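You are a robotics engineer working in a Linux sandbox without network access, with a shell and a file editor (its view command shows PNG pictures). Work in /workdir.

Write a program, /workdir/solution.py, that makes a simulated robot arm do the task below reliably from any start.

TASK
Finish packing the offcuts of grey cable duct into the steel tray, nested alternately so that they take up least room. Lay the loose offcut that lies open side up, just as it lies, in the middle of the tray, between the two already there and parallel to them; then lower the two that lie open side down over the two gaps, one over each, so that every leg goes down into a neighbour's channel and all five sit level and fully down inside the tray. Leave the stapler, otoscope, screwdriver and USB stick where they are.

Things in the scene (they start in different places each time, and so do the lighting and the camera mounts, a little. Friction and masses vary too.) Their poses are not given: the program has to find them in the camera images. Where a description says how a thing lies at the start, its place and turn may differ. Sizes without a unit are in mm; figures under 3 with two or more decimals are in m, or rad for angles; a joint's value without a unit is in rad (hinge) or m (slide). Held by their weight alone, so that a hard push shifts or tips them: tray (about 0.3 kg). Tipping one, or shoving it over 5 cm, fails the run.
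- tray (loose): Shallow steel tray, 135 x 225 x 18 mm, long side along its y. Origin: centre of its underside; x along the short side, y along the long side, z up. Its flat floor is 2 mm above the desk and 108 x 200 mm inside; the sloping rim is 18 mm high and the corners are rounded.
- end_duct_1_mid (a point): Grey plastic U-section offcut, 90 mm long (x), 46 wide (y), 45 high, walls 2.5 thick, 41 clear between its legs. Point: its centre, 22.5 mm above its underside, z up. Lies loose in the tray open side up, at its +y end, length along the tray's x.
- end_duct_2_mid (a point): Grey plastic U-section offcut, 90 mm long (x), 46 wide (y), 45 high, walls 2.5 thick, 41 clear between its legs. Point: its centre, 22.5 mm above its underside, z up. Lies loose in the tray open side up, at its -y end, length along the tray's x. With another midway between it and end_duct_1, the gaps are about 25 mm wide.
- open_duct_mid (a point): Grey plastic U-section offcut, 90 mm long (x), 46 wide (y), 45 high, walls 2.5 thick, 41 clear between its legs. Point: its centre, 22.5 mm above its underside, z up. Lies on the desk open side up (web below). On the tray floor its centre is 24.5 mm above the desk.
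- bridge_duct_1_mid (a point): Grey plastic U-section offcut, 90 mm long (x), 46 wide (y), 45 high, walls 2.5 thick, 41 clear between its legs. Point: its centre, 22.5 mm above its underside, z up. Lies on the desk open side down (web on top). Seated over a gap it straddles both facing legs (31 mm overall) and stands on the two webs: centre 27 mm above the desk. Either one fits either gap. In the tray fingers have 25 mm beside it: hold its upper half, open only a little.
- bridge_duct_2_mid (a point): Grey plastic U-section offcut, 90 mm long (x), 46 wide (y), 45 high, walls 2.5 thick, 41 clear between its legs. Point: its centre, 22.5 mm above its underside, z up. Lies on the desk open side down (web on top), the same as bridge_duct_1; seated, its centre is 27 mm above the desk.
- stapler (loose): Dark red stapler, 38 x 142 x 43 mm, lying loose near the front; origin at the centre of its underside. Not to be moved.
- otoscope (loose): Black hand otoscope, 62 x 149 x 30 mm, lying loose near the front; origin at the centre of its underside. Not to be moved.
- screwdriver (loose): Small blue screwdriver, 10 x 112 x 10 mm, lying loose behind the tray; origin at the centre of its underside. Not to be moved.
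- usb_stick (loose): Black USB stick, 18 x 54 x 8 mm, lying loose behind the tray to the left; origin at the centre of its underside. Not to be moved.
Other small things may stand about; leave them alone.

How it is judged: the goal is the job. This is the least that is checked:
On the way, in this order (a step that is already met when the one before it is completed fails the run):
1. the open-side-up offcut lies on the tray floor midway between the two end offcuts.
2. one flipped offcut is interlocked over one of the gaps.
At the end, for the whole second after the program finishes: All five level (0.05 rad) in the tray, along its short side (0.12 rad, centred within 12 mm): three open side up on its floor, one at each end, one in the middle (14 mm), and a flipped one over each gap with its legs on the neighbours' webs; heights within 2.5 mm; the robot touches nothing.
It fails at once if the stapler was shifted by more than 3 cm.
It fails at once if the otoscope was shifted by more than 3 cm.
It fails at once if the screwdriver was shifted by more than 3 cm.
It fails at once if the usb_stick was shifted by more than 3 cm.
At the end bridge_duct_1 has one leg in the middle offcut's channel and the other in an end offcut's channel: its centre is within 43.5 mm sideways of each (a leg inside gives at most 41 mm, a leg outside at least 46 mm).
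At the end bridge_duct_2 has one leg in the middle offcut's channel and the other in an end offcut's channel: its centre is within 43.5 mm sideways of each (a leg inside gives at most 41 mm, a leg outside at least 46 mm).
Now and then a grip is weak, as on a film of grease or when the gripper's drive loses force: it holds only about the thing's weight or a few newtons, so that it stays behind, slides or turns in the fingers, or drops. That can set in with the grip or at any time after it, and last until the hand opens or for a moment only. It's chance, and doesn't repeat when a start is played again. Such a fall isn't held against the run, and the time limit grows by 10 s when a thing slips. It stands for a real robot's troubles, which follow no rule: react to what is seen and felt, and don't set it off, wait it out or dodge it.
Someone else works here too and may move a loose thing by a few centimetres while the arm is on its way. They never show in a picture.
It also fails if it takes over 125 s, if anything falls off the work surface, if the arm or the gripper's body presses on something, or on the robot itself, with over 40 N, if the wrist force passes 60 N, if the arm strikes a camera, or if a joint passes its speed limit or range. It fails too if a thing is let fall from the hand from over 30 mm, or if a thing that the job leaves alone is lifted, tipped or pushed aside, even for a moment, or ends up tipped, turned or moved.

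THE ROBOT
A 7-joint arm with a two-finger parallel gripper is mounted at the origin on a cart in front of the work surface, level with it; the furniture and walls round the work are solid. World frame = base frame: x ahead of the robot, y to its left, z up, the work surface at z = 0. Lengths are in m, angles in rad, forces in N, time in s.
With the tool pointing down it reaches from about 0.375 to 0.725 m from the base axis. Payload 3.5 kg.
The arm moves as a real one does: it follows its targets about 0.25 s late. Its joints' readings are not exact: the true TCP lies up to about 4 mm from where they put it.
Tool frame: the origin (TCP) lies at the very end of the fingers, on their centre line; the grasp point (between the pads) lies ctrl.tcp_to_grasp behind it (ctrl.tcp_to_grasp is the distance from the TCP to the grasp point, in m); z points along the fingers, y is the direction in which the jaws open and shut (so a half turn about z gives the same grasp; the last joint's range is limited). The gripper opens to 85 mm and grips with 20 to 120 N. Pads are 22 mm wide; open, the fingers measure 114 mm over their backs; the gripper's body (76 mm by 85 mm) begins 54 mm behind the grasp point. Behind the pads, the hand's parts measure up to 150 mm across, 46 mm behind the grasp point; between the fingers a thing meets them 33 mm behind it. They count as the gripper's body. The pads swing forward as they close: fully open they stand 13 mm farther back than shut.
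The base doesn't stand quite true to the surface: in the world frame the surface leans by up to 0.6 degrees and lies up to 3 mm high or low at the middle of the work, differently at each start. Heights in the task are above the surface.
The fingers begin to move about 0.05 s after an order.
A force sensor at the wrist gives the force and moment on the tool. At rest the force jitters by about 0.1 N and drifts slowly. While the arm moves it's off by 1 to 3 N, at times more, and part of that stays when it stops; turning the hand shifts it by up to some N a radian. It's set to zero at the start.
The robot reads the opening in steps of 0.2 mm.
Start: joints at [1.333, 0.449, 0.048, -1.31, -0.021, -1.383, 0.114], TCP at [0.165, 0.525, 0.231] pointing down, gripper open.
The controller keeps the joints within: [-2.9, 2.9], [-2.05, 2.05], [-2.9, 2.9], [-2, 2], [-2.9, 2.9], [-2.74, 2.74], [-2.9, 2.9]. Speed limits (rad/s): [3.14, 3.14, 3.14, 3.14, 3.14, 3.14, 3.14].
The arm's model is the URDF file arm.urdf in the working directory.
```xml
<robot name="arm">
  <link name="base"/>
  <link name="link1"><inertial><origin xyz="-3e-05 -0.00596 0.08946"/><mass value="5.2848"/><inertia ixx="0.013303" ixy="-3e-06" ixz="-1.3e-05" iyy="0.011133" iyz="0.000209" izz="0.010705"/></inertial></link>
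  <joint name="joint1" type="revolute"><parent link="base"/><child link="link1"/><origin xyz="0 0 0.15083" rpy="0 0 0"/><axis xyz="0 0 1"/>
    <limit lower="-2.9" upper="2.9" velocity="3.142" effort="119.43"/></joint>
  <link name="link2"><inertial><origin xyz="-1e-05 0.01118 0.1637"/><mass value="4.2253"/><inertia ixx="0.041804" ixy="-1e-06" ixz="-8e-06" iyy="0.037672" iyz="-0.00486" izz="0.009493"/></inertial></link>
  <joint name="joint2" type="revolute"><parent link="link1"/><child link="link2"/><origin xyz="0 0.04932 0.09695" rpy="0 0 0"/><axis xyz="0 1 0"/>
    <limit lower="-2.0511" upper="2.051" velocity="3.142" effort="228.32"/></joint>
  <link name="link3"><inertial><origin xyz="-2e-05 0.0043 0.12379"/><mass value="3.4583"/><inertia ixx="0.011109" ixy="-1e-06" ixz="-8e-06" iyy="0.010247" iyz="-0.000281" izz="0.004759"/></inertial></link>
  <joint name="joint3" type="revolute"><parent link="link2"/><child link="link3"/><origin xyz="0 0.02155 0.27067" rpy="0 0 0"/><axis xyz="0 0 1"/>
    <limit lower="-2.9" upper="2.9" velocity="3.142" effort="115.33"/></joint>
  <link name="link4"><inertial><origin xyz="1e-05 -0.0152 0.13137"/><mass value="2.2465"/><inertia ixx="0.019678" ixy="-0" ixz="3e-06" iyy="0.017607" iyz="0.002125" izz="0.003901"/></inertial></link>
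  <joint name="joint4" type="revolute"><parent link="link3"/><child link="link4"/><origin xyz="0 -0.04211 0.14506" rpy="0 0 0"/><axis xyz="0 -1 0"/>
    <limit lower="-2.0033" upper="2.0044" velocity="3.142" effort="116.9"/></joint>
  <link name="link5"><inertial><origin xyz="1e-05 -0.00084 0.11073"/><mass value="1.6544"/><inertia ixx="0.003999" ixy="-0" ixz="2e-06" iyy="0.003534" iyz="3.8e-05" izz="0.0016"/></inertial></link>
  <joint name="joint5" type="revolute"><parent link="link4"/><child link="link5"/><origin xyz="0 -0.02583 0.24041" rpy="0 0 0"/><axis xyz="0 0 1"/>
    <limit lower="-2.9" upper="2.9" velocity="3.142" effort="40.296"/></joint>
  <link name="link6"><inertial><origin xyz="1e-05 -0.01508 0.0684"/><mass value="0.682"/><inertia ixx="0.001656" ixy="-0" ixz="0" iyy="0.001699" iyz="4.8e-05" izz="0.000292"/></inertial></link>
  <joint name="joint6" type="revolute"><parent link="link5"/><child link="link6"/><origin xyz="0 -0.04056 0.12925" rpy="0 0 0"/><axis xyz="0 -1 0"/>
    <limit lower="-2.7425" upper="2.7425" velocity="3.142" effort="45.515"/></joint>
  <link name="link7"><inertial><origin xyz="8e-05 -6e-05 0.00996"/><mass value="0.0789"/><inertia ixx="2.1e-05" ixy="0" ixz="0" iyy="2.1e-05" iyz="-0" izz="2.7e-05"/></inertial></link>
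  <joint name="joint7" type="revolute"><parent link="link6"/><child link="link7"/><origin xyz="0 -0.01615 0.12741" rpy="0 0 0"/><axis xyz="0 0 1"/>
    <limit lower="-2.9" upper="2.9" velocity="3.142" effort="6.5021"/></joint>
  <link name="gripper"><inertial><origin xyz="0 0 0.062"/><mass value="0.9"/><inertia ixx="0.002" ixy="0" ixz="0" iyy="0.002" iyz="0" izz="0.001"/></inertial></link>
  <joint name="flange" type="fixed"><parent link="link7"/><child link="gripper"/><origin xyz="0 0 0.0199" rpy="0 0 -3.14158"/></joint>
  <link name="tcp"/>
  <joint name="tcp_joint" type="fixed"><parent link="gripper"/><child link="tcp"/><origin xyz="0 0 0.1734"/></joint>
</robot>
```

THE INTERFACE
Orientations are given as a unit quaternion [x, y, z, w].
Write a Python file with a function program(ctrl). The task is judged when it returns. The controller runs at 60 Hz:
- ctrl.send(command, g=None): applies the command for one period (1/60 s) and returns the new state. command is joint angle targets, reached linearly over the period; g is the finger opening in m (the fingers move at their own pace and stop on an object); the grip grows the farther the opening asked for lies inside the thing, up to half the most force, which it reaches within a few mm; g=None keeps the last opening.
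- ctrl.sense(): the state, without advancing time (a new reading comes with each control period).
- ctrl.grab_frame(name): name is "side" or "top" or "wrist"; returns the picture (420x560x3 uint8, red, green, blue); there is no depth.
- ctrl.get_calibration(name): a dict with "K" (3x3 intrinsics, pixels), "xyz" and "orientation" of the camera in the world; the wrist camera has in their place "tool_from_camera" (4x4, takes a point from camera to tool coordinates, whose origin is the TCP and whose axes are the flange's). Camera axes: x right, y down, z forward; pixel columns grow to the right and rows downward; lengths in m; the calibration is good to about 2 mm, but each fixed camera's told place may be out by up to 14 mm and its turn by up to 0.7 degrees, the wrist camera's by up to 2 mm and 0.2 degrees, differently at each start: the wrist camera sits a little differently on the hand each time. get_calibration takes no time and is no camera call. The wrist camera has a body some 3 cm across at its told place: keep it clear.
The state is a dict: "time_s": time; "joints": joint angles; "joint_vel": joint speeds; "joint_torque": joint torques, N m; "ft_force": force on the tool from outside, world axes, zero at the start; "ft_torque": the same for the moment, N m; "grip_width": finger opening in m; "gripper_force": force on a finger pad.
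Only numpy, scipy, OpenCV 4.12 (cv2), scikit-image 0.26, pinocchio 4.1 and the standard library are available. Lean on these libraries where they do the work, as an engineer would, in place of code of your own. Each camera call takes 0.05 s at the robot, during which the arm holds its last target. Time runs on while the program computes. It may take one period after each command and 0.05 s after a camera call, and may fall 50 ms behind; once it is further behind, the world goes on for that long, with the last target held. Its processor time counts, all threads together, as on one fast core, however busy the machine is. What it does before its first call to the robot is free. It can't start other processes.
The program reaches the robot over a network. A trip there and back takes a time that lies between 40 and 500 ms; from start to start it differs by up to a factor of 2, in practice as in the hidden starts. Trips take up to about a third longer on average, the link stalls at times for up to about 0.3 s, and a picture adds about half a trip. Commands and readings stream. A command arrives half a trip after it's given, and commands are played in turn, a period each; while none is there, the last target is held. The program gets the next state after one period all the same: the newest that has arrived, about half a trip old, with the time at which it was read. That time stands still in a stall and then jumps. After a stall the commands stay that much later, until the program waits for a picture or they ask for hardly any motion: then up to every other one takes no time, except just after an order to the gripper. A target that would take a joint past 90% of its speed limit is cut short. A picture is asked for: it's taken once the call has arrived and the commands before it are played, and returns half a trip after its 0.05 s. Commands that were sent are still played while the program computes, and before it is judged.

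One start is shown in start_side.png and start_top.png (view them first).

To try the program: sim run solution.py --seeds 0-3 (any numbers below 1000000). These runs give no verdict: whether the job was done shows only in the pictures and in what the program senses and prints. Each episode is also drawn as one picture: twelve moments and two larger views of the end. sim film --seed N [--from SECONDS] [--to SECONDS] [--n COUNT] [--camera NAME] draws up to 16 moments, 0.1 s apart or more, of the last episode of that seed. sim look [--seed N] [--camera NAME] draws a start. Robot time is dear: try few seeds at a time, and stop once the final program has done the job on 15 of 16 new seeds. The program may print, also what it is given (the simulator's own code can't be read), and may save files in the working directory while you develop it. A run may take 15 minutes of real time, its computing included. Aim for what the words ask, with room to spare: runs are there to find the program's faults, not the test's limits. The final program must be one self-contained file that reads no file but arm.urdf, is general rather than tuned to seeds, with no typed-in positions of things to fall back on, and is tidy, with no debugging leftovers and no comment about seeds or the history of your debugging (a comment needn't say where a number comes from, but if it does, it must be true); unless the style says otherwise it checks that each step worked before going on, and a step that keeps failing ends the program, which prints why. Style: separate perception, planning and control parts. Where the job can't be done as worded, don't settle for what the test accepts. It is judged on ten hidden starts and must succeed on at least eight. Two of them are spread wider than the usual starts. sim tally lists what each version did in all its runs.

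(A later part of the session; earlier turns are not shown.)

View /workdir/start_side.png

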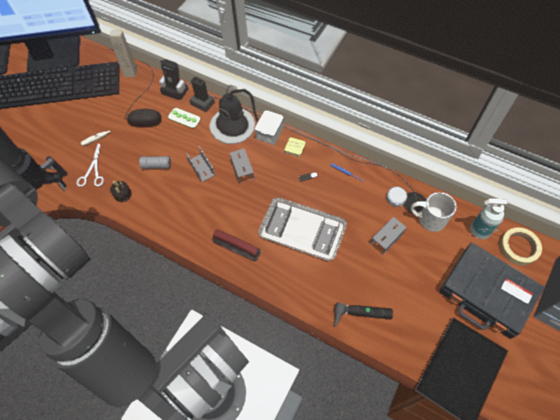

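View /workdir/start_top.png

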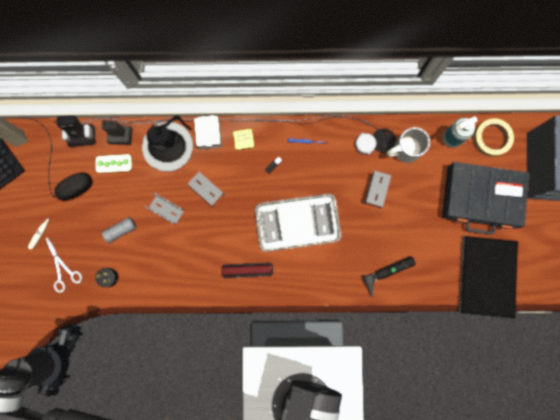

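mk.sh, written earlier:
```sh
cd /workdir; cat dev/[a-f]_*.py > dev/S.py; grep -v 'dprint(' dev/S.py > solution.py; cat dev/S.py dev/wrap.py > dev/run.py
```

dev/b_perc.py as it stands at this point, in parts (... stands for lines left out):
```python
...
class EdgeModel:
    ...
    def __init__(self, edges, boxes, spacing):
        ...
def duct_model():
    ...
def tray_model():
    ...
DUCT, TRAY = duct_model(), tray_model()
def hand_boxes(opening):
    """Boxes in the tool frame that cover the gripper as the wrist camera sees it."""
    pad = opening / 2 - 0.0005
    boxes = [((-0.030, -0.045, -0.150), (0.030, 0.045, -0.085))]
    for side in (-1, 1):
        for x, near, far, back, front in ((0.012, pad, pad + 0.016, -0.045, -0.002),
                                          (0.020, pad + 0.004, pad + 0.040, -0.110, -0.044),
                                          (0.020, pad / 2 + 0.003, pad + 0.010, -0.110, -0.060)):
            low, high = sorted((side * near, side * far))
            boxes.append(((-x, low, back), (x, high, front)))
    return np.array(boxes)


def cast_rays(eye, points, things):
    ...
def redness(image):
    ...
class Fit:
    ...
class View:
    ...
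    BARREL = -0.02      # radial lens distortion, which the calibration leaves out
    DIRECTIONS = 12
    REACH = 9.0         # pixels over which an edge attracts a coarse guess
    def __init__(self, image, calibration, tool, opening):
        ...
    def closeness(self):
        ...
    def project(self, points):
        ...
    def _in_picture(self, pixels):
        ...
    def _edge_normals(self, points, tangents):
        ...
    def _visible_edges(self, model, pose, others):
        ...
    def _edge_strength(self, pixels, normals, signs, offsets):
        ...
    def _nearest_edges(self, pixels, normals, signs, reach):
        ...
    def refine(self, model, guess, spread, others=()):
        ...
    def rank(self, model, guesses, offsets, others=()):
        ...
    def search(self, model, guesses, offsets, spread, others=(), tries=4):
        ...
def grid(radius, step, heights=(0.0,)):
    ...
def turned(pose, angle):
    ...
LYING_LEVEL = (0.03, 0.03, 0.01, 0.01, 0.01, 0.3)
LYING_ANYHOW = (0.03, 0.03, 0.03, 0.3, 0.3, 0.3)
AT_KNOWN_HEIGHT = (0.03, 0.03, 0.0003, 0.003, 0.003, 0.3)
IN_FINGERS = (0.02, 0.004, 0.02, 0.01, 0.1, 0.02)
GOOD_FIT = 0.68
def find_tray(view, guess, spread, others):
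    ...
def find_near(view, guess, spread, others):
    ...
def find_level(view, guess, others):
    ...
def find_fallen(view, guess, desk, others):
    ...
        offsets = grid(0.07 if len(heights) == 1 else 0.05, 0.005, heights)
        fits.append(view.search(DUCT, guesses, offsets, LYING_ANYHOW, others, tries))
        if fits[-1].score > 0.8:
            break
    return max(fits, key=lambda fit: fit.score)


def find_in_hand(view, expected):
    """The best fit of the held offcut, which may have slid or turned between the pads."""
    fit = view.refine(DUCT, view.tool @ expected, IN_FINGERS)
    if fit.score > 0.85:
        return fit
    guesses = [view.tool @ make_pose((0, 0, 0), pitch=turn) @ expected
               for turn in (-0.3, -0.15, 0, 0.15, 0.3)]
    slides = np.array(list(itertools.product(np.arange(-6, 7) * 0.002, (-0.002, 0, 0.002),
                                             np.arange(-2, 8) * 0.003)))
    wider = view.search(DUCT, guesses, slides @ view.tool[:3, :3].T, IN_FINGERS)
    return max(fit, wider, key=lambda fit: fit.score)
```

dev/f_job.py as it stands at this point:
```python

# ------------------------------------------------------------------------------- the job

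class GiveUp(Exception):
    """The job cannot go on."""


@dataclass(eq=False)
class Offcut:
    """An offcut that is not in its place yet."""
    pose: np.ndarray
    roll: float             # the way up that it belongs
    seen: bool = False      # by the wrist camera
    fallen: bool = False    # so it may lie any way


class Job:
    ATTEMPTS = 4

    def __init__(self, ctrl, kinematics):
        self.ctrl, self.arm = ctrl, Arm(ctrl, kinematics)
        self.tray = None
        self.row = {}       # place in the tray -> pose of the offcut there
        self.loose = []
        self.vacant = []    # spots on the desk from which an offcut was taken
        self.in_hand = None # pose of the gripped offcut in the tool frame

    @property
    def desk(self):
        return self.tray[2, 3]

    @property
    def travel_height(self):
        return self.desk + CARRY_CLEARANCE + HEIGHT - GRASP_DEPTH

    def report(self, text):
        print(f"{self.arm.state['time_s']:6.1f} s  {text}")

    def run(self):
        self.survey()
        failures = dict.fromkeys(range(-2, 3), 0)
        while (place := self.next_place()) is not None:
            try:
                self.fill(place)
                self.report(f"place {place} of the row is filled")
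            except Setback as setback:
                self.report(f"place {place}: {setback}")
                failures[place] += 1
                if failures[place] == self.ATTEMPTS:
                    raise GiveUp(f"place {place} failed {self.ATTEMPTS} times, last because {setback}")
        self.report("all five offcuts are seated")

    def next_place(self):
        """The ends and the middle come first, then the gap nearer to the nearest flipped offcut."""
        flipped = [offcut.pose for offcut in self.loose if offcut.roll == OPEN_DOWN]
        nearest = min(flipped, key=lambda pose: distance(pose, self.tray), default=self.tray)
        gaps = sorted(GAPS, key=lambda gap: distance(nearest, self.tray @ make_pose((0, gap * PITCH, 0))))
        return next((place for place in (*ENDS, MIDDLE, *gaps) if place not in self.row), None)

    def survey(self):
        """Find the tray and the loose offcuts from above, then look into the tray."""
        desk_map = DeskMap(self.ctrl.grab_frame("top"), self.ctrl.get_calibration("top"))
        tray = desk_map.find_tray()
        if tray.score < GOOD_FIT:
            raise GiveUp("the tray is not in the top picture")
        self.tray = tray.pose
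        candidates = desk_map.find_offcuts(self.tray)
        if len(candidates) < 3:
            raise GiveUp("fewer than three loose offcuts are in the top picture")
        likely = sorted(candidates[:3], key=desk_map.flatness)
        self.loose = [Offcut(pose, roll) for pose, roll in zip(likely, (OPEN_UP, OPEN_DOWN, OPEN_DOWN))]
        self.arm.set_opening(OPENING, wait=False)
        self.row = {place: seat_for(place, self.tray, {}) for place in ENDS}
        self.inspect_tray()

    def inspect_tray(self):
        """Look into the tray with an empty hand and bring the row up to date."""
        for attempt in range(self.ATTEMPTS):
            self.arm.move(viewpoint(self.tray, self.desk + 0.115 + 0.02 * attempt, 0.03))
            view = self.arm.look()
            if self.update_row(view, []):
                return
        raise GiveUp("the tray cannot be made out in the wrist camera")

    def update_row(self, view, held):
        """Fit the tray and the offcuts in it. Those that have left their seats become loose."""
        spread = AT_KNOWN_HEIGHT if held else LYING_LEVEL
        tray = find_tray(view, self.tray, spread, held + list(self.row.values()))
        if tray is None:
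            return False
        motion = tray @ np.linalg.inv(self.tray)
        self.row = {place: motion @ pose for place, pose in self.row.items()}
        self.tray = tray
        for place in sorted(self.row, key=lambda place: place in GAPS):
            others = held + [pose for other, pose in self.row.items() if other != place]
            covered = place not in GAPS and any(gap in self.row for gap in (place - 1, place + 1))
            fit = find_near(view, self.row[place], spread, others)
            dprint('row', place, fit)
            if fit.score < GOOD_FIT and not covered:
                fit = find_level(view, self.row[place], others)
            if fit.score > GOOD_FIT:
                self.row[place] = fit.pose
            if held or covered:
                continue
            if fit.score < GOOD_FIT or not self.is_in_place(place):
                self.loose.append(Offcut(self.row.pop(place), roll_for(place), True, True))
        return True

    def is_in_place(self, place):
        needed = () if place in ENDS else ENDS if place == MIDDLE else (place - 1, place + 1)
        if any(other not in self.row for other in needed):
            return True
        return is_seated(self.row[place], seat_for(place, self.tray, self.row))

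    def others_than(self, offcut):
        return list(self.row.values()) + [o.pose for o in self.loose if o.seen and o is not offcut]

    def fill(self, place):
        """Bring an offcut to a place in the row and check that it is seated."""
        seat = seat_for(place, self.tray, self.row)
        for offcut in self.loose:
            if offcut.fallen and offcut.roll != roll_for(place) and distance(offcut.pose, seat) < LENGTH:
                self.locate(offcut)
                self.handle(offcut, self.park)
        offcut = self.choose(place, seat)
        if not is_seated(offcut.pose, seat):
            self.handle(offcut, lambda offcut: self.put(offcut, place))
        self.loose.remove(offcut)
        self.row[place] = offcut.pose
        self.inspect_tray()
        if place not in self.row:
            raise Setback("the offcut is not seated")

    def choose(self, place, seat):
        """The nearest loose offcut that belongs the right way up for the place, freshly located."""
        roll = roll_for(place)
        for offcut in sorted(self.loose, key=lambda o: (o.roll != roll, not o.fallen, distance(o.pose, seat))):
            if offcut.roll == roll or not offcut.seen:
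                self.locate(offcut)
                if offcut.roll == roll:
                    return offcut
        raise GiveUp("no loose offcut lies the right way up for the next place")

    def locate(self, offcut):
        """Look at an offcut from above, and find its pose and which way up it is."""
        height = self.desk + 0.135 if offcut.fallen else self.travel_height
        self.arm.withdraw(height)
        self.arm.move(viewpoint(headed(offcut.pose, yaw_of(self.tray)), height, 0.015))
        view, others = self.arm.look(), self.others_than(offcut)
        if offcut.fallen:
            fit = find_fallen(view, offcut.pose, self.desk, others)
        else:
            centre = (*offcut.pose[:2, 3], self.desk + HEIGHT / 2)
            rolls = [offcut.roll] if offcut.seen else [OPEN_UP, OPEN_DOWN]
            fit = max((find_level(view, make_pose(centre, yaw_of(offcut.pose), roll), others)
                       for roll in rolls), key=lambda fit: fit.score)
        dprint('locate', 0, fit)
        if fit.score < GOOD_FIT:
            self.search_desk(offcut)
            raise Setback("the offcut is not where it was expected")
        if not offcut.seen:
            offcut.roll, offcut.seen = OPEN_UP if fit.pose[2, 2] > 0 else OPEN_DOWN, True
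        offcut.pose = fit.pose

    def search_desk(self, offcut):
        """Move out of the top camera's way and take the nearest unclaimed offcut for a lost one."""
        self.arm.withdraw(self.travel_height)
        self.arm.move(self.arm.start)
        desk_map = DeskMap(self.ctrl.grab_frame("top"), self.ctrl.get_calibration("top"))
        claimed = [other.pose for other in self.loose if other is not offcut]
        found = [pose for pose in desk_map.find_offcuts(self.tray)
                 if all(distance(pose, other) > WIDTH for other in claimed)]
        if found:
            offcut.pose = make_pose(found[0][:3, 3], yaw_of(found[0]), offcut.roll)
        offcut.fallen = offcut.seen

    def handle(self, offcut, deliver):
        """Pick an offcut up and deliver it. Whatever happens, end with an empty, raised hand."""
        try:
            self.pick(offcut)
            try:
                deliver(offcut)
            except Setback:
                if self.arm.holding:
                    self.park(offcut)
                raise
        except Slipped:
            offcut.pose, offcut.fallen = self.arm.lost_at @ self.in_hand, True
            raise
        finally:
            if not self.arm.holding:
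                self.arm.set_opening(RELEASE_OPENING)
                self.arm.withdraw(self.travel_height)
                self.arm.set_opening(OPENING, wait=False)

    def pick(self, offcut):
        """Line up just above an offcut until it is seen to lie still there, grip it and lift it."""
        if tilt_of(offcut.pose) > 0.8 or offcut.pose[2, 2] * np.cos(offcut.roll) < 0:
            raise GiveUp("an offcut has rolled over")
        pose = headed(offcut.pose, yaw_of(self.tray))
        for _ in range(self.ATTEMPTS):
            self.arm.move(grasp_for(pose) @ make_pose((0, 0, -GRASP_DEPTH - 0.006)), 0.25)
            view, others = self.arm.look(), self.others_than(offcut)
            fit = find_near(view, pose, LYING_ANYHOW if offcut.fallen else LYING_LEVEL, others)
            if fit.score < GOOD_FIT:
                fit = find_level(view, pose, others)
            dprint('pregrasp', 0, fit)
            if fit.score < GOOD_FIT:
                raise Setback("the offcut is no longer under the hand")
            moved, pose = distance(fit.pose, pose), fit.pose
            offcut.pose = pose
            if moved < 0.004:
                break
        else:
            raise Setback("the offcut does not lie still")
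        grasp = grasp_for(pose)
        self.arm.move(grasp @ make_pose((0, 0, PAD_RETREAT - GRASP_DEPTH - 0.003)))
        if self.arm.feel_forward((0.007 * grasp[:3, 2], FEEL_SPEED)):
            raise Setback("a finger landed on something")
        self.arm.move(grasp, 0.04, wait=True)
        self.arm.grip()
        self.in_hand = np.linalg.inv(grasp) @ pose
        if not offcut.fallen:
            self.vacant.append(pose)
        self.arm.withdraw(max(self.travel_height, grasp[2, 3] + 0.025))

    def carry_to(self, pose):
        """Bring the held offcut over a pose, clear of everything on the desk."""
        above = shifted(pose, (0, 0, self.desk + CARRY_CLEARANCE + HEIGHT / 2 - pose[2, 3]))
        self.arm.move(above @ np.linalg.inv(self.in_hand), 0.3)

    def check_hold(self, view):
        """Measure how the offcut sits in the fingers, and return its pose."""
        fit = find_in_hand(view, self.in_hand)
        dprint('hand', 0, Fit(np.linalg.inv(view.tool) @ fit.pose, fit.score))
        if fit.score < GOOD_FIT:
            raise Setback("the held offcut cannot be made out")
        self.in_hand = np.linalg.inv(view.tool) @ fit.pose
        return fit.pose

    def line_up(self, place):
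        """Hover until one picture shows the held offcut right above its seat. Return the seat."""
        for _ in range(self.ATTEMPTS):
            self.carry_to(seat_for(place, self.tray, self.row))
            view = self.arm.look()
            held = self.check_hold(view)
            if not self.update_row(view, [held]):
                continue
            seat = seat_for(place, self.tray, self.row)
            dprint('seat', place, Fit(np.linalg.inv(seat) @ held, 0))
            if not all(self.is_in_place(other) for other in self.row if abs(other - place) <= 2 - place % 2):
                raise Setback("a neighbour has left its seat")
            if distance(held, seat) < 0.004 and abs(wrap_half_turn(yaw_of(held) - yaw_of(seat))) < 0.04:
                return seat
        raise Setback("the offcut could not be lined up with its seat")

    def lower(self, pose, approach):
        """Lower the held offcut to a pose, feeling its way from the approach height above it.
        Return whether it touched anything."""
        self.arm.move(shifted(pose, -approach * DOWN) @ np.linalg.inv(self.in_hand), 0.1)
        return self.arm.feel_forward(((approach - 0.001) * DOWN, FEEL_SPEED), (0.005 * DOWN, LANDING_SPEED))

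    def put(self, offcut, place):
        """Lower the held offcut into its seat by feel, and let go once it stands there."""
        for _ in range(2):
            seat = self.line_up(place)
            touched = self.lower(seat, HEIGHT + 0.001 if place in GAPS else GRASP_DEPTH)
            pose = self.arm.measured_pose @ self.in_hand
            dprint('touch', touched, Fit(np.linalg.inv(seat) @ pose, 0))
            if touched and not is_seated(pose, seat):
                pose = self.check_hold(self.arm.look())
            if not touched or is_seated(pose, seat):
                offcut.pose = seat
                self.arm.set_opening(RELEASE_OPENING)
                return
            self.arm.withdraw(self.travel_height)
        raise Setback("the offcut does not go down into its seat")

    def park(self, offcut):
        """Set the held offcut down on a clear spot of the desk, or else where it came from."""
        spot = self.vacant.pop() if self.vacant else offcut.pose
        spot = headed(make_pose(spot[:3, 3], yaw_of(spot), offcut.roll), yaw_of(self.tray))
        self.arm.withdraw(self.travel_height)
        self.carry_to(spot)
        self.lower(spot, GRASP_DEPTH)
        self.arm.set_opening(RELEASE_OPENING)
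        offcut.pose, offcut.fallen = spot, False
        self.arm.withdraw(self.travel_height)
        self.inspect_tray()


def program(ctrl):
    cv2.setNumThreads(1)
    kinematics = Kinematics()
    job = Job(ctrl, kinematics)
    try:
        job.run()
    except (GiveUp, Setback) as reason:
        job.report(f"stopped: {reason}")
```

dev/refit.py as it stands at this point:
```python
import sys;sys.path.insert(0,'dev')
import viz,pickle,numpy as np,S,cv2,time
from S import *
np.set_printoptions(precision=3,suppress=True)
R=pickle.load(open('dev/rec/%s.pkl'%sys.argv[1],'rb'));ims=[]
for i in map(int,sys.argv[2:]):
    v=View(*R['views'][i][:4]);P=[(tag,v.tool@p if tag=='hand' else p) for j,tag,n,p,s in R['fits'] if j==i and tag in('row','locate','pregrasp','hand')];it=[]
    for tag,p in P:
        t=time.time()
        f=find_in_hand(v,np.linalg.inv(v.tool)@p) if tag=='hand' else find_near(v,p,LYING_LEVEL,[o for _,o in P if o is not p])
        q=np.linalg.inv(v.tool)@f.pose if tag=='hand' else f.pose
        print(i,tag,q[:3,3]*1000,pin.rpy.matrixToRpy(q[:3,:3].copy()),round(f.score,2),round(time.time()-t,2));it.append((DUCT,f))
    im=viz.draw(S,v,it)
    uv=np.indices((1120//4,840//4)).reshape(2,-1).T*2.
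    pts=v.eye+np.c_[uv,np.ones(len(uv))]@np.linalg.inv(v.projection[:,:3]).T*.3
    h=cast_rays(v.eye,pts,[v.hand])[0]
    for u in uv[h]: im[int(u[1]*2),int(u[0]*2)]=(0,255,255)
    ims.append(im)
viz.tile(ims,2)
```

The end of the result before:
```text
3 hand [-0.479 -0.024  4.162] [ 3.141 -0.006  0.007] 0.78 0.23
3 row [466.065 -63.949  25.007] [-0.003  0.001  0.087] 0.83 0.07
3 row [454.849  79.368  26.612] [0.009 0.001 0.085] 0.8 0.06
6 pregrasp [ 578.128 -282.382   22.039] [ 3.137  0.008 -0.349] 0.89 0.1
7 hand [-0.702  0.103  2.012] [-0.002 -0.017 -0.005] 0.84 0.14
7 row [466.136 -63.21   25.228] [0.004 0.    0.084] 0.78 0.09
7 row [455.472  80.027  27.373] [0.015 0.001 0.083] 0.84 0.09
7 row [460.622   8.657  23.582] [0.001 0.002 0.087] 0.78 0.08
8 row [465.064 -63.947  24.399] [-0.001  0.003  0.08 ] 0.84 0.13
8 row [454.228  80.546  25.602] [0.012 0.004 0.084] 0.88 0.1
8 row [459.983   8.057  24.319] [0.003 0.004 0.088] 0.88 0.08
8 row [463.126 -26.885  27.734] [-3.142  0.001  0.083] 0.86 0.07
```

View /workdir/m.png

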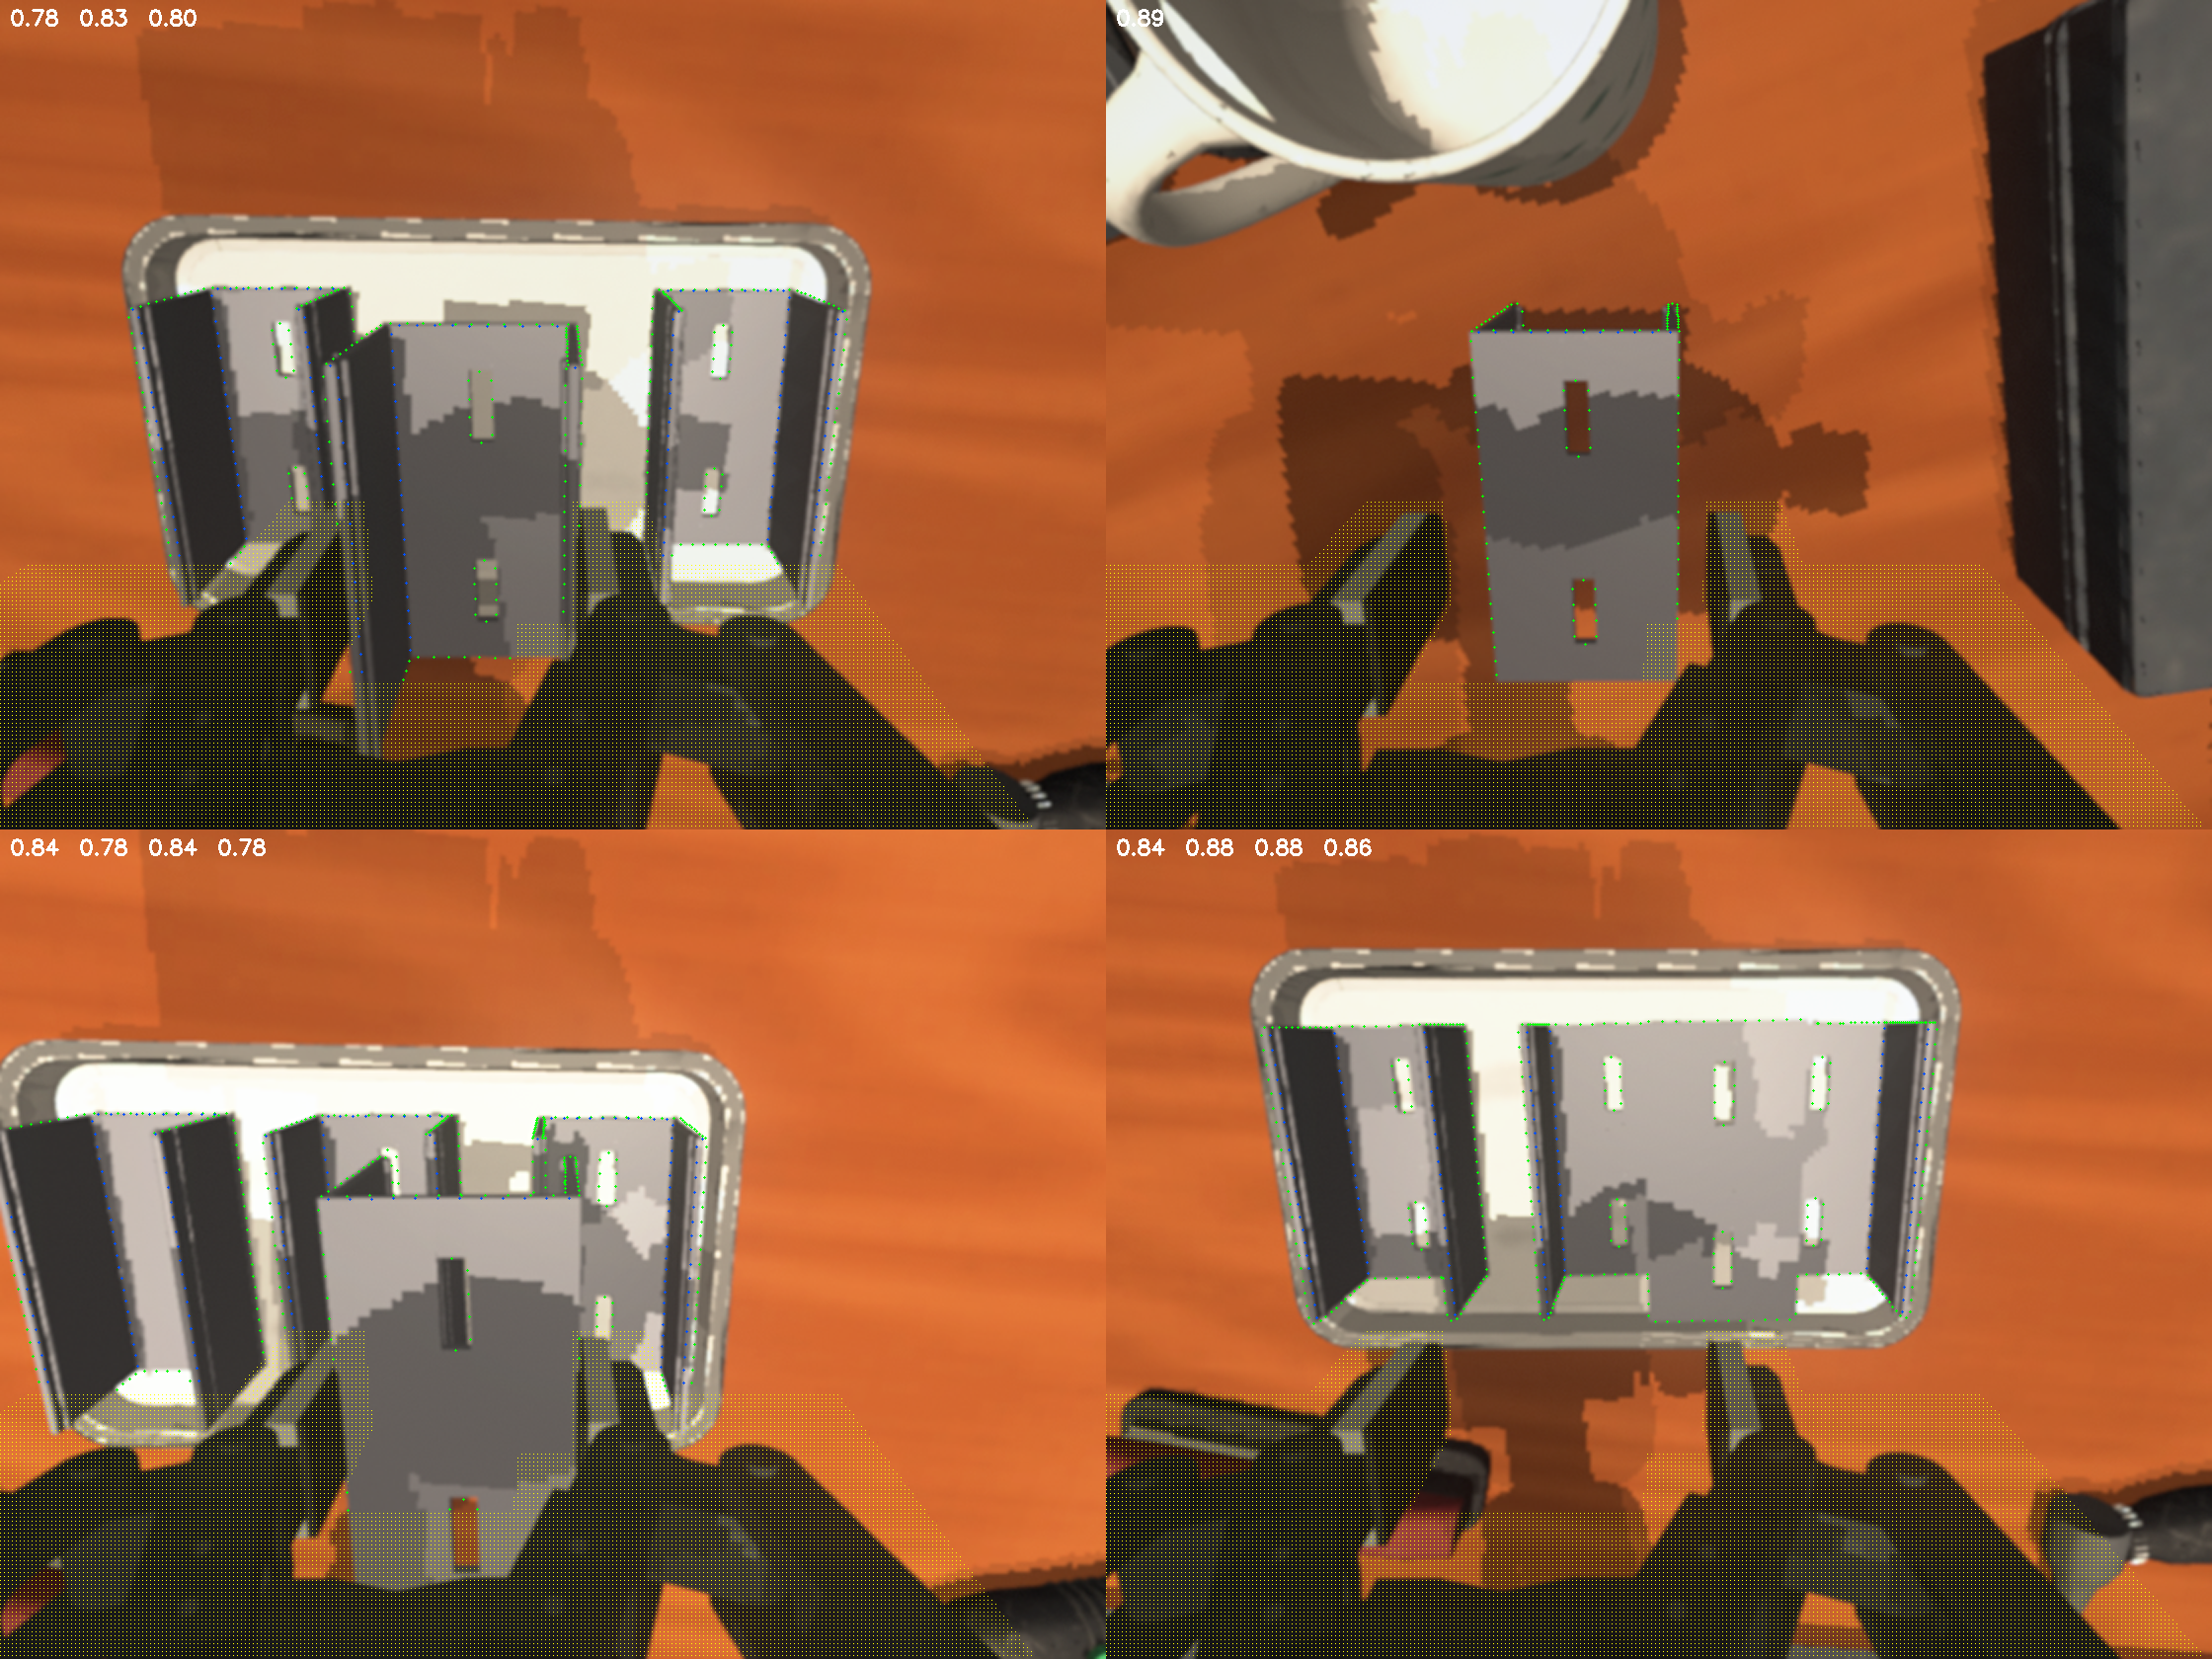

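```bash
cd /workdir; python - <<'E'
s=open('dev/b_perc.py').read()
s=s.replace("((-0.030, -0.045, -0.150), (0.030, 0.045, -0.085))","((-0.025, -0.045, -0.150), (0.025, 0.045, -0.085))").replace("(0.020, pad / 2 + 0.003, pad + 0.010, -0.110, -0.060)","(0.020, pad / 2 + 0.006, pad + 0.010, -0.110, -0.066)").replace("pad + 0.040, -0.110, -0.044","pad + 0.040, -0.110, -0.050")
s=s.replace("def find_in_hand(view, expected)","def find_in_hand(view, expected, others)").replace("expected, IN_FINGERS)","expected, IN_FINGERS, others)").replace(".T, IN_FINGERS)",".T, IN_FINGERS, others)")
open('dev/b_perc.py','w').write(s)
s=open('dev/f_job.py').read()
s=s.replace("find_in_hand(view, self.in_hand)","find_in_hand(view, self.in_hand, list(self.row.values()))")
open('dev/f_job.py','w').write(s)
E
sed -i 's/np.linalg.inv(v.tool)@p) if/np.linalg.inv(v.tool)@p,[o for _,o in P if o is not p]) if/' dev/refit.py; sh dev/mk.sh; sim run dev/run.py --seeds 2,11,20
```

```text
seed 2: ran (83.32 s, 3.23 s of it while the program computed)
  peaks (forces smoothed over 0.04 s; joint_speed as a share of its limit): {'wrist_N': 17.15, 'joint_speed': 0.49}; upsets: ['open_duct was moved 19 mm at 2.8 s']
  printed:
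    dev/rec/32189.pkl
          4.325 row -2 [529.9 -82.   21.6] [ 0.001 -0.    -0.192] 0.84
          4.325 row 2 [558.5  58.9  22. ] [ 0.009 -0.002 -0.205] 0.73
          7.2917 locate 0 [559.3 198.3  21.5] [ 0.006  0.003 -1.518] 0.87
          9.0333 pregrasp 0 [559.  198.6  21. ] [ 0.004  0.003 -1.512] 0.87
          16.6833 hand 0 [0.6 0.1 1.2] [-3.139 -0.003  0.009] 0.76
          16.6833 row -2 [529.8 -81.2  21.4] [ 0.001 -0.001 -0.188] 0.82
          16.6833 row 2 [557.7  60.1  22. ] [ 0.009 -0.003 -0.206] 0.77
          16.6833 seat 0 [ 1.1  0.9 68.3] [ 0.003  0.003 -0.009] 0.0
          22.025 touch True [ 0.2 -0.  -0. ] [ 0. -0.  0.] 0.0
          24.95 row -2 [528.9 -83.   21.1] [ 0.001  0.001 -0.194] 0.84
          24.95 row 2 [557.8  58.7  21.9] [ 0.018 -0.001 -0.205] 0.75
          24.95 row 0 [544.1 -11.   21. ] [ 0.002  0.001 -0.187] 0.81
      24.9 s  place 0 of the row is filled
          27.2417 locate 0 [ 486.1 -233.8   18.5] [-3.141  0.002 -0.353] 0.88
          29.025 pregrasp 0 [ 486.  -232.9   17.6] [-3.14   0.006 -0.352] 0.89
      35.5 s  place -1: the offcut slipped from the fingers
          37.5083 locate 0 [ 484.9 -234.6   19.7] [ 3.12   0.001 -0.353] 0.87
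          39.425 pregrasp 0 [ 484.5 -233.6   16.9] [-3.138  0.017 -0.354] 0.89
          46.4083 hand 0 [-0.3  0.4 -1.4] [-0.001 -0.011 -0.002] 0.86
          46.4083 row -2 [529.7 -80.7  20.8] [ 0.001  0.001 -0.205] 0.75
          46.4083 row 2 [558.8  60.6  21.9] [ 0.019 -0.002 -0.212] 0.71
          46.4083 row 0 [544.5  -9.1  20.7] [ 0.002  0.001 -0.192] 0.75
          46.4083 seat -1 [ -0.4   3.5 -69.7] [-0.001 -0.011 -0.009] 0.0
          55.6083 touch False [ 0.  -0.1  3.3] [ 0.  0. -0.] 0.0
          58.6083 row -2 [528.7 -82.6  21.1] [ 0.002  0.002 -0.194] 0.78
          58.6083 row 2 [557.9  58.9  22.2] [ 0.022 -0.001 -0.206] 0.76
          58.6083 row 0 [544.1 -10.5  20.2] [ 0.004  0.002 -0.188] 0.82
          58.6083 row -1 [536.4 -44.7  27.7] [-3.14   0.001 -0.219] 0.83
      58.6 s  place -1 of the row is filled
          61.3417 locate 0 [541.3 367.   22.4] [-3.141  0.     0.743] 0.91
          63.025 pregrasp 0 [540.9 366.5  21.1] [-3.141  0.001  0.745] 0.92
          70.7417 hand 0 [-0.3  0.3  0.1] [-0.    -0.015 -0.002] 0.87
          70.7417 row -2 [529.2 -82.5  20.8] [ 0.002  0.002 -0.196] 0.72
          70.7417 row 2 [557.5  59.1  22.5] [ 0.022 -0.002 -0.204] 0.72
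          70.7417 row 0 [544.  -10.5  19.9] [ 0.004  0.002 -0.19 ] 0.75
          70.7417 row -1 [537.2 -43.7  27.4] [-3.14   0.001 -0.202] 0.84
          70.7417 seat 1 [ -0.4  -1.1 -67.8] [-0.001 -0.015 -0.005] 0.0
          78.6667 touch True [ 0.2 -0.1 -1.3] [ 0.     0.    -0.002] 0.0
          81.5667 row -2 [529.3 -81.5  20.5] [ 0.002  0.002 -0.189] 0.78
          81.5667 row 2 [558.2  60.3  22.1] [ 0.023 -0.    -0.198] 0.72
          81.5667 row 0 [544.6 -10.   20.9] [ 0.004  0.003 -0.184] 0.86
          81.5667 row -1 [536.8 -43.4  27.2] [-3.14   0.001 -0.203] 0.86
          81.5667 row 1 [551.4  25.6  24.4] [-3.134  0.    -0.202] 0.9
      81.6 s  place 1 of the row is filled
      81.6 s  all five offcuts are seated
seed 11: stopped at 135.01 s: out of time (135.01 s, 4.46 s of it while the program computed)
  peaks (forces smoothed over 0.04 s; joint_speed as a share of its limit): {'wrist_N': 15.11, 'joint_speed': 0.5}
  printed:
    dev/rec/30283.pkl
          4.45 row -2 [ 518.2 -115.9   18.4] [-0.006 -0.    -0.211] 0.9
          4.45 row 2 [542.4  26.7  20.4] [ 0.003 -0.002 -0.228] 0.84
          6.6167 locate 0 [494.1 162.6  17.6] [ 0.    -0.002 -0.378] 0.91
          8.3167 pregrasp 0 [494.5 162.8  17.2] [ 0.    -0.002 -0.377] 0.84
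      14.4 s  place 0: the offcut slipped from the fingers
          16.3583 locate 0 [491.6 161.6  17.9] [ 0.002 -0.007 -0.381] 0.85
          18.2833 pregrasp 0 [492.1 161.7  16.9] [ 0.001 -0.009 -0.384] 0.83
          25.175 hand 0 [-0.3  0.4  1.1] [-3.141 -0.01   0.002] 0.78
          25.175 row -2 [ 517.9 -115.8   18.2] [-0.006  0.    -0.206] 0.84
          25.175 row 2 [541.8  26.6  20.4] [ 0.003 -0.002 -0.227] 0.81
          25.175 seat 0 [ 0.1  0.1 69.3] [ 0.     0.01  -0.006] 0.0
          30.3 touch True [0.  0.  0.2] [-0.  0.  0.] 0.0
          33.1 row -2 [ 517.6 -115.    19.6] [-0.007 -0.    -0.21 ] 0.9
          33.1 row 2 [541.8  27.5  20.5] [ 0.005 -0.001 -0.229] 0.84
          33.1 row 0 [529.3 -45.   19.9] [-0.001 -0.    -0.217] 0.79
      33.1 s  place 0 of the row is filled
          35.575 locate 0 [528.1 271.5  17.3] [3.142 0.003 0.749] 0.97
          37.2333 pregrasp 0 [528.3 271.1  16.4] [3.14  0.007 0.746] 0.91
          44.5667 hand 0 [-1.9  0.1  2. ] [ 0.001 -0.033 -0.013] 0.79
          44.5667 row -2 [ 517.9 -115.5   19.9] [-0.008 -0.    -0.207] 0.81
          44.5667 row 2 [541.6  27.1  20.2] [ 0.004 -0.001 -0.232] 0.63
          44.5667 row 0 [529.4 -45.8  19.6] [-0.001 -0.    -0.213] 0.76
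          44.5667 seat 1 [ -1.7  -0.2 -70.2] [ 0.001 -0.034 -0.017] 0.0
          55.1083 row -2 [ 515.2 -119.    19.2] [-0.009 -0.    -0.224] 0.89
          55.1083 row 2 [541.4  23.4  19.6] [ 0.004  0.002 -0.243] 0.8
          55.1083 row 0 [527.9 -49.2  19.8] [-0.004  0.001 -0.229] 0.78
      55.3 s  place 1: a neighbour has left its seat
          58.3583 locate 0 [ 422.5 -334.3   19.2] [-3.141  0.002  1.075] 0.97
          60.05 pregrasp 0 [ 422.7 -334.4   18.2] [3.14  0.004 1.072] 0.87
          67.825 hand 0 [-0.8  0.9 -0.1] [-0.001 -0.024 -0.007] 0.76
          67.825 row -2 [ 517.9 -115.    19.2] [-0.008  0.    -0.215] 0.75
          67.825 row 2 [542.7  27.7  20. ] [ 0.006  0.001 -0.236] 0.8
          67.825 row 0 [529.8 -45.1  20.1] [-0.003  0.001 -0.219] 0.68
          67.825 seat -1 [ -2.    6.  -67.6] [-0.001 -0.023  0.003] 0.0
          69.3667 hand 0 [-0.9  0.8 -0. ] [-0.003 -0.026 -0.009] 0.8
          69.3667 row -2 [ 518.4 -114.6   18.9] [-0.008  0.    -0.211] 0.77
          69.3667 row 2 [542.8  28.1  20.2] [ 0.006  0.    -0.231] 0.8
          69.3667 row 0 [530.2 -44.8  20.4] [-0.003  0.001 -0.214] 0.66
          69.3667 seat -1 [ -0.1   1.4 -72.4] [-0.002 -0.003 -0.001] 0.0
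          80.65 row -2 [ 517.5 -115.6   18.8] [-0.009  0.    -0.213] 0.89
          80.65 row 2 [542.2  27.   19.6] [ 0.005  0.    -0.232] 0.8
          80.65 row 0 [529.5 -45.6  19.2] [-0.002  0.001 -0.217] 0.8
      80.9 s  place -1: a neighbour has left its seat
          83.9167 locate 0 [ 423.4 -333.5   18.9] [-3.142  0.001  1.062] 0.87
          85.5667 pregrasp 0 [ 422.7 -333.8   18.2] [3.139 0.003 1.056] 0.89
          93.0667 hand 0 [-0.9  0.1  2.2] [ 0.    -0.03  -0.016] 0.78
          93.0667 row -2 [ 517.7 -115.1   18.5] [-0.009  0.    -0.213] 0.77
          93.0667 row 2 [542.7  27.8  19.9] [ 0.006 -0.    -0.238] 0.79
          93.0667 row 0 [529.7 -44.8  19.5] [-0.001  0.001 -0.22 ] 0.66
          93.0667 seat -1 [ -0.3   2.  -71.2] [ 0.    -0.03  -0.022] 0.0
          105.0 row -2 [ 517.5 -115.3   18.8] [-0.009  0.    -0.214] 0.9
          105.0 row 2 [542.1  27.3  19.7] [ 0.006  0.001 -0.232] 0.83
          105.0 row 0 [529.4 -44.8  17.3] [-0.001  0.001 -0.216] 0.79
     105.2 s  place -1: a neighbour has left its seat
          108.2167 locate 0 [ 424.5 -332.9   18.9] [-3.142  0.001  1.042] 0.88
          109.7667 pregrasp 0 [ 423.7 -333.1   18.3] [3.14  0.004 1.038] 0.89
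          117.4 hand 0 [-0.9  0.   2.3] [ 0.001 -0.031 -0.014] 0.79
          117.4 row -2 [ 517.8 -115.1   18.8] [-0.008  0.    -0.214] 0.78
          117.4 row 2 [542.7  27.7  20. ] [ 0.006  0.    -0.237] 0.79
          117.4 row 0 [529.8 -46.6  17. ] [-0.001  0.001 -0.213] 0.65
          117.4 seat -1 [ -0.6   1.5 -70.8] [ 0.001 -0.031 -0.02 ] 0.0
          129.2083 row -2 [ 517.6 -115.4   18.8] [-0.009  0.    -0.213] 0.9
          129.2083 row 2 [542.1  27.1  19.9] [ 0.006  0.    -0.232] 0.83
          129.2083 row 0 [529.5 -44.8  17.3] [ 0.     0.001 -0.214] 0.82
     129.4 s  place -1: a neighbour has left its seat
          132.4917 locate 0 [ 425.5 -332.    19. ] [3.141 0.    1.024] 0.87
          134.075 pregrasp 0 [ 424.8 -332.3   18.2] [3.139 0.003 1.02 ] 0.89
seed 20: ran (72.4 s, 2.74 s of it while the program computed)
  peaks (forces smoothed over 0.04 s; joint_speed as a share of its limit): {'wrist_N': 17.84, 'joint_speed': 0.48}; upsets: ['open_duct was moved 26 mm at 2.8 s']
  printed:
    dev/rec/33327.pkl
          4.2667 row -2 [437.5 -82.4  24.2] [-0.    -0.003 -0.001] 0.91
          4.2667 row 2 [435.   60.7  24.1] [ 0.002 -0.     0.029] 0.76
          7.0 locate 0 [541.  152.4  22.7] [-0.    -0.001 -1.029] 0.85
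          8.725 pregrasp 0 [540.7 152.3  21.3] [ 0.003 -0.003 -1.031] 0.79
          15.8333 hand 0 [-0.2  0.1  0.9] [ 3.141 -0.004  0.001] 0.67
          26.2 row -2 [436.9 -82.7  24.2] [-0.002 -0.004  0.009] 0.87
          26.2 row 2 [432.9  60.3  23.4] [ 0.003 -0.001  0.034] 0.78
      26.4 s  place 0: the held offcut cannot be made out
          28.8333 locate 0 [541.1 150.2  22.1] [ 0.    -0.001 -1.032] 0.89
          30.4583 pregrasp 0 [541.  151.7  20.9] [ 0.001 -0.002 -1.028] 0.81
          37.4833 hand 0 [-0.9 -0.   0.7] [-3.14  -0.004  0.   ] 0.7
          37.4833 row -2 [437.  -82.7  24.5] [-0.002 -0.005  0.009] 0.8
          37.4833 row 2 [432.9  60.2  23.7] [ 0.003 -0.001  0.033] 0.69
          37.4833 seat 0 [-0.5  0.6 69.5] [ 0.001  0.004 -0.001] 0.0
          42.6083 touch True [ 0.2 -0.  -0.2] [-0.    -0.    -0.001] 0.0
          45.5083 row -2 [437.2 -81.9  24.8] [-0.002 -0.006  0.   ] 0.88
          45.5083 row 2 [434.4  61.1  24.3] [ 0.003 -0.002  0.025] 0.82
          45.5083 row 0 [435.6 -11.6  24.7] [ 0.001 -0.     0.015] 0.77
      45.5 s  place 0 of the row is filled
          47.8333 locate 0 [389.6 283.8  21.1] [ 3.138 -0.     0.021] 0.9
          49.6667 pregrasp 0 [389.7 283.8  20.1] [3.138 0.002 0.023] 0.83
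          56.9 hand 0 [-0.9 -0.1  0.8] [ 0.001 -0.015 -0.004] 0.7
          56.9 row -2 [437.3 -82.6  25.1] [-0.002 -0.007  0.002] 0.73
          56.9 row 2 [434.1  60.3  24.6] [ 0.003 -0.002  0.03 ] 0.73
          56.9 row 0 [435.3 -12.2  24.4] [ 0.001 -0.     0.026] 0.8
          56.9 seat 1 [ -0.5  -0.9 -67. ] [ 0.    -0.015  0.004] 0.0
          65.0333 touch True [ 0.2  0.  -0.1] [-0.     0.     0.001] 0.0
          67.975 row -2 [437.2 -82.2  24.8] [-0.003 -0.008  0.001] 0.88
          67.975 row 2 [434.3  61.6  23. ] [ 0.005 -0.001  0.03 ] 0.85
          67.975 row 0 [435.2 -12.3  24.1] [-0.003 -0.001  0.027] 0.88
          67.975 row 1 [435.5  23.1  33.6] [-3.137 -0.001  0.02 ] 0.65
      68.0 s  place 1: the offcut is not seated
          70.275 locate 0 [434.4  22.4  28.9] [1.545 0.059 0.016] 0.87
      70.8 s  stopped: an offcut has rolled over
seed 2 drawn, picture: /workdir/pics/film_8_2.png
seed 11 drawn, picture: /workdir/pics/film_8_11.png
seed 20 drawn, picture: /workdir/pics/film_8_20.png
3 run
```

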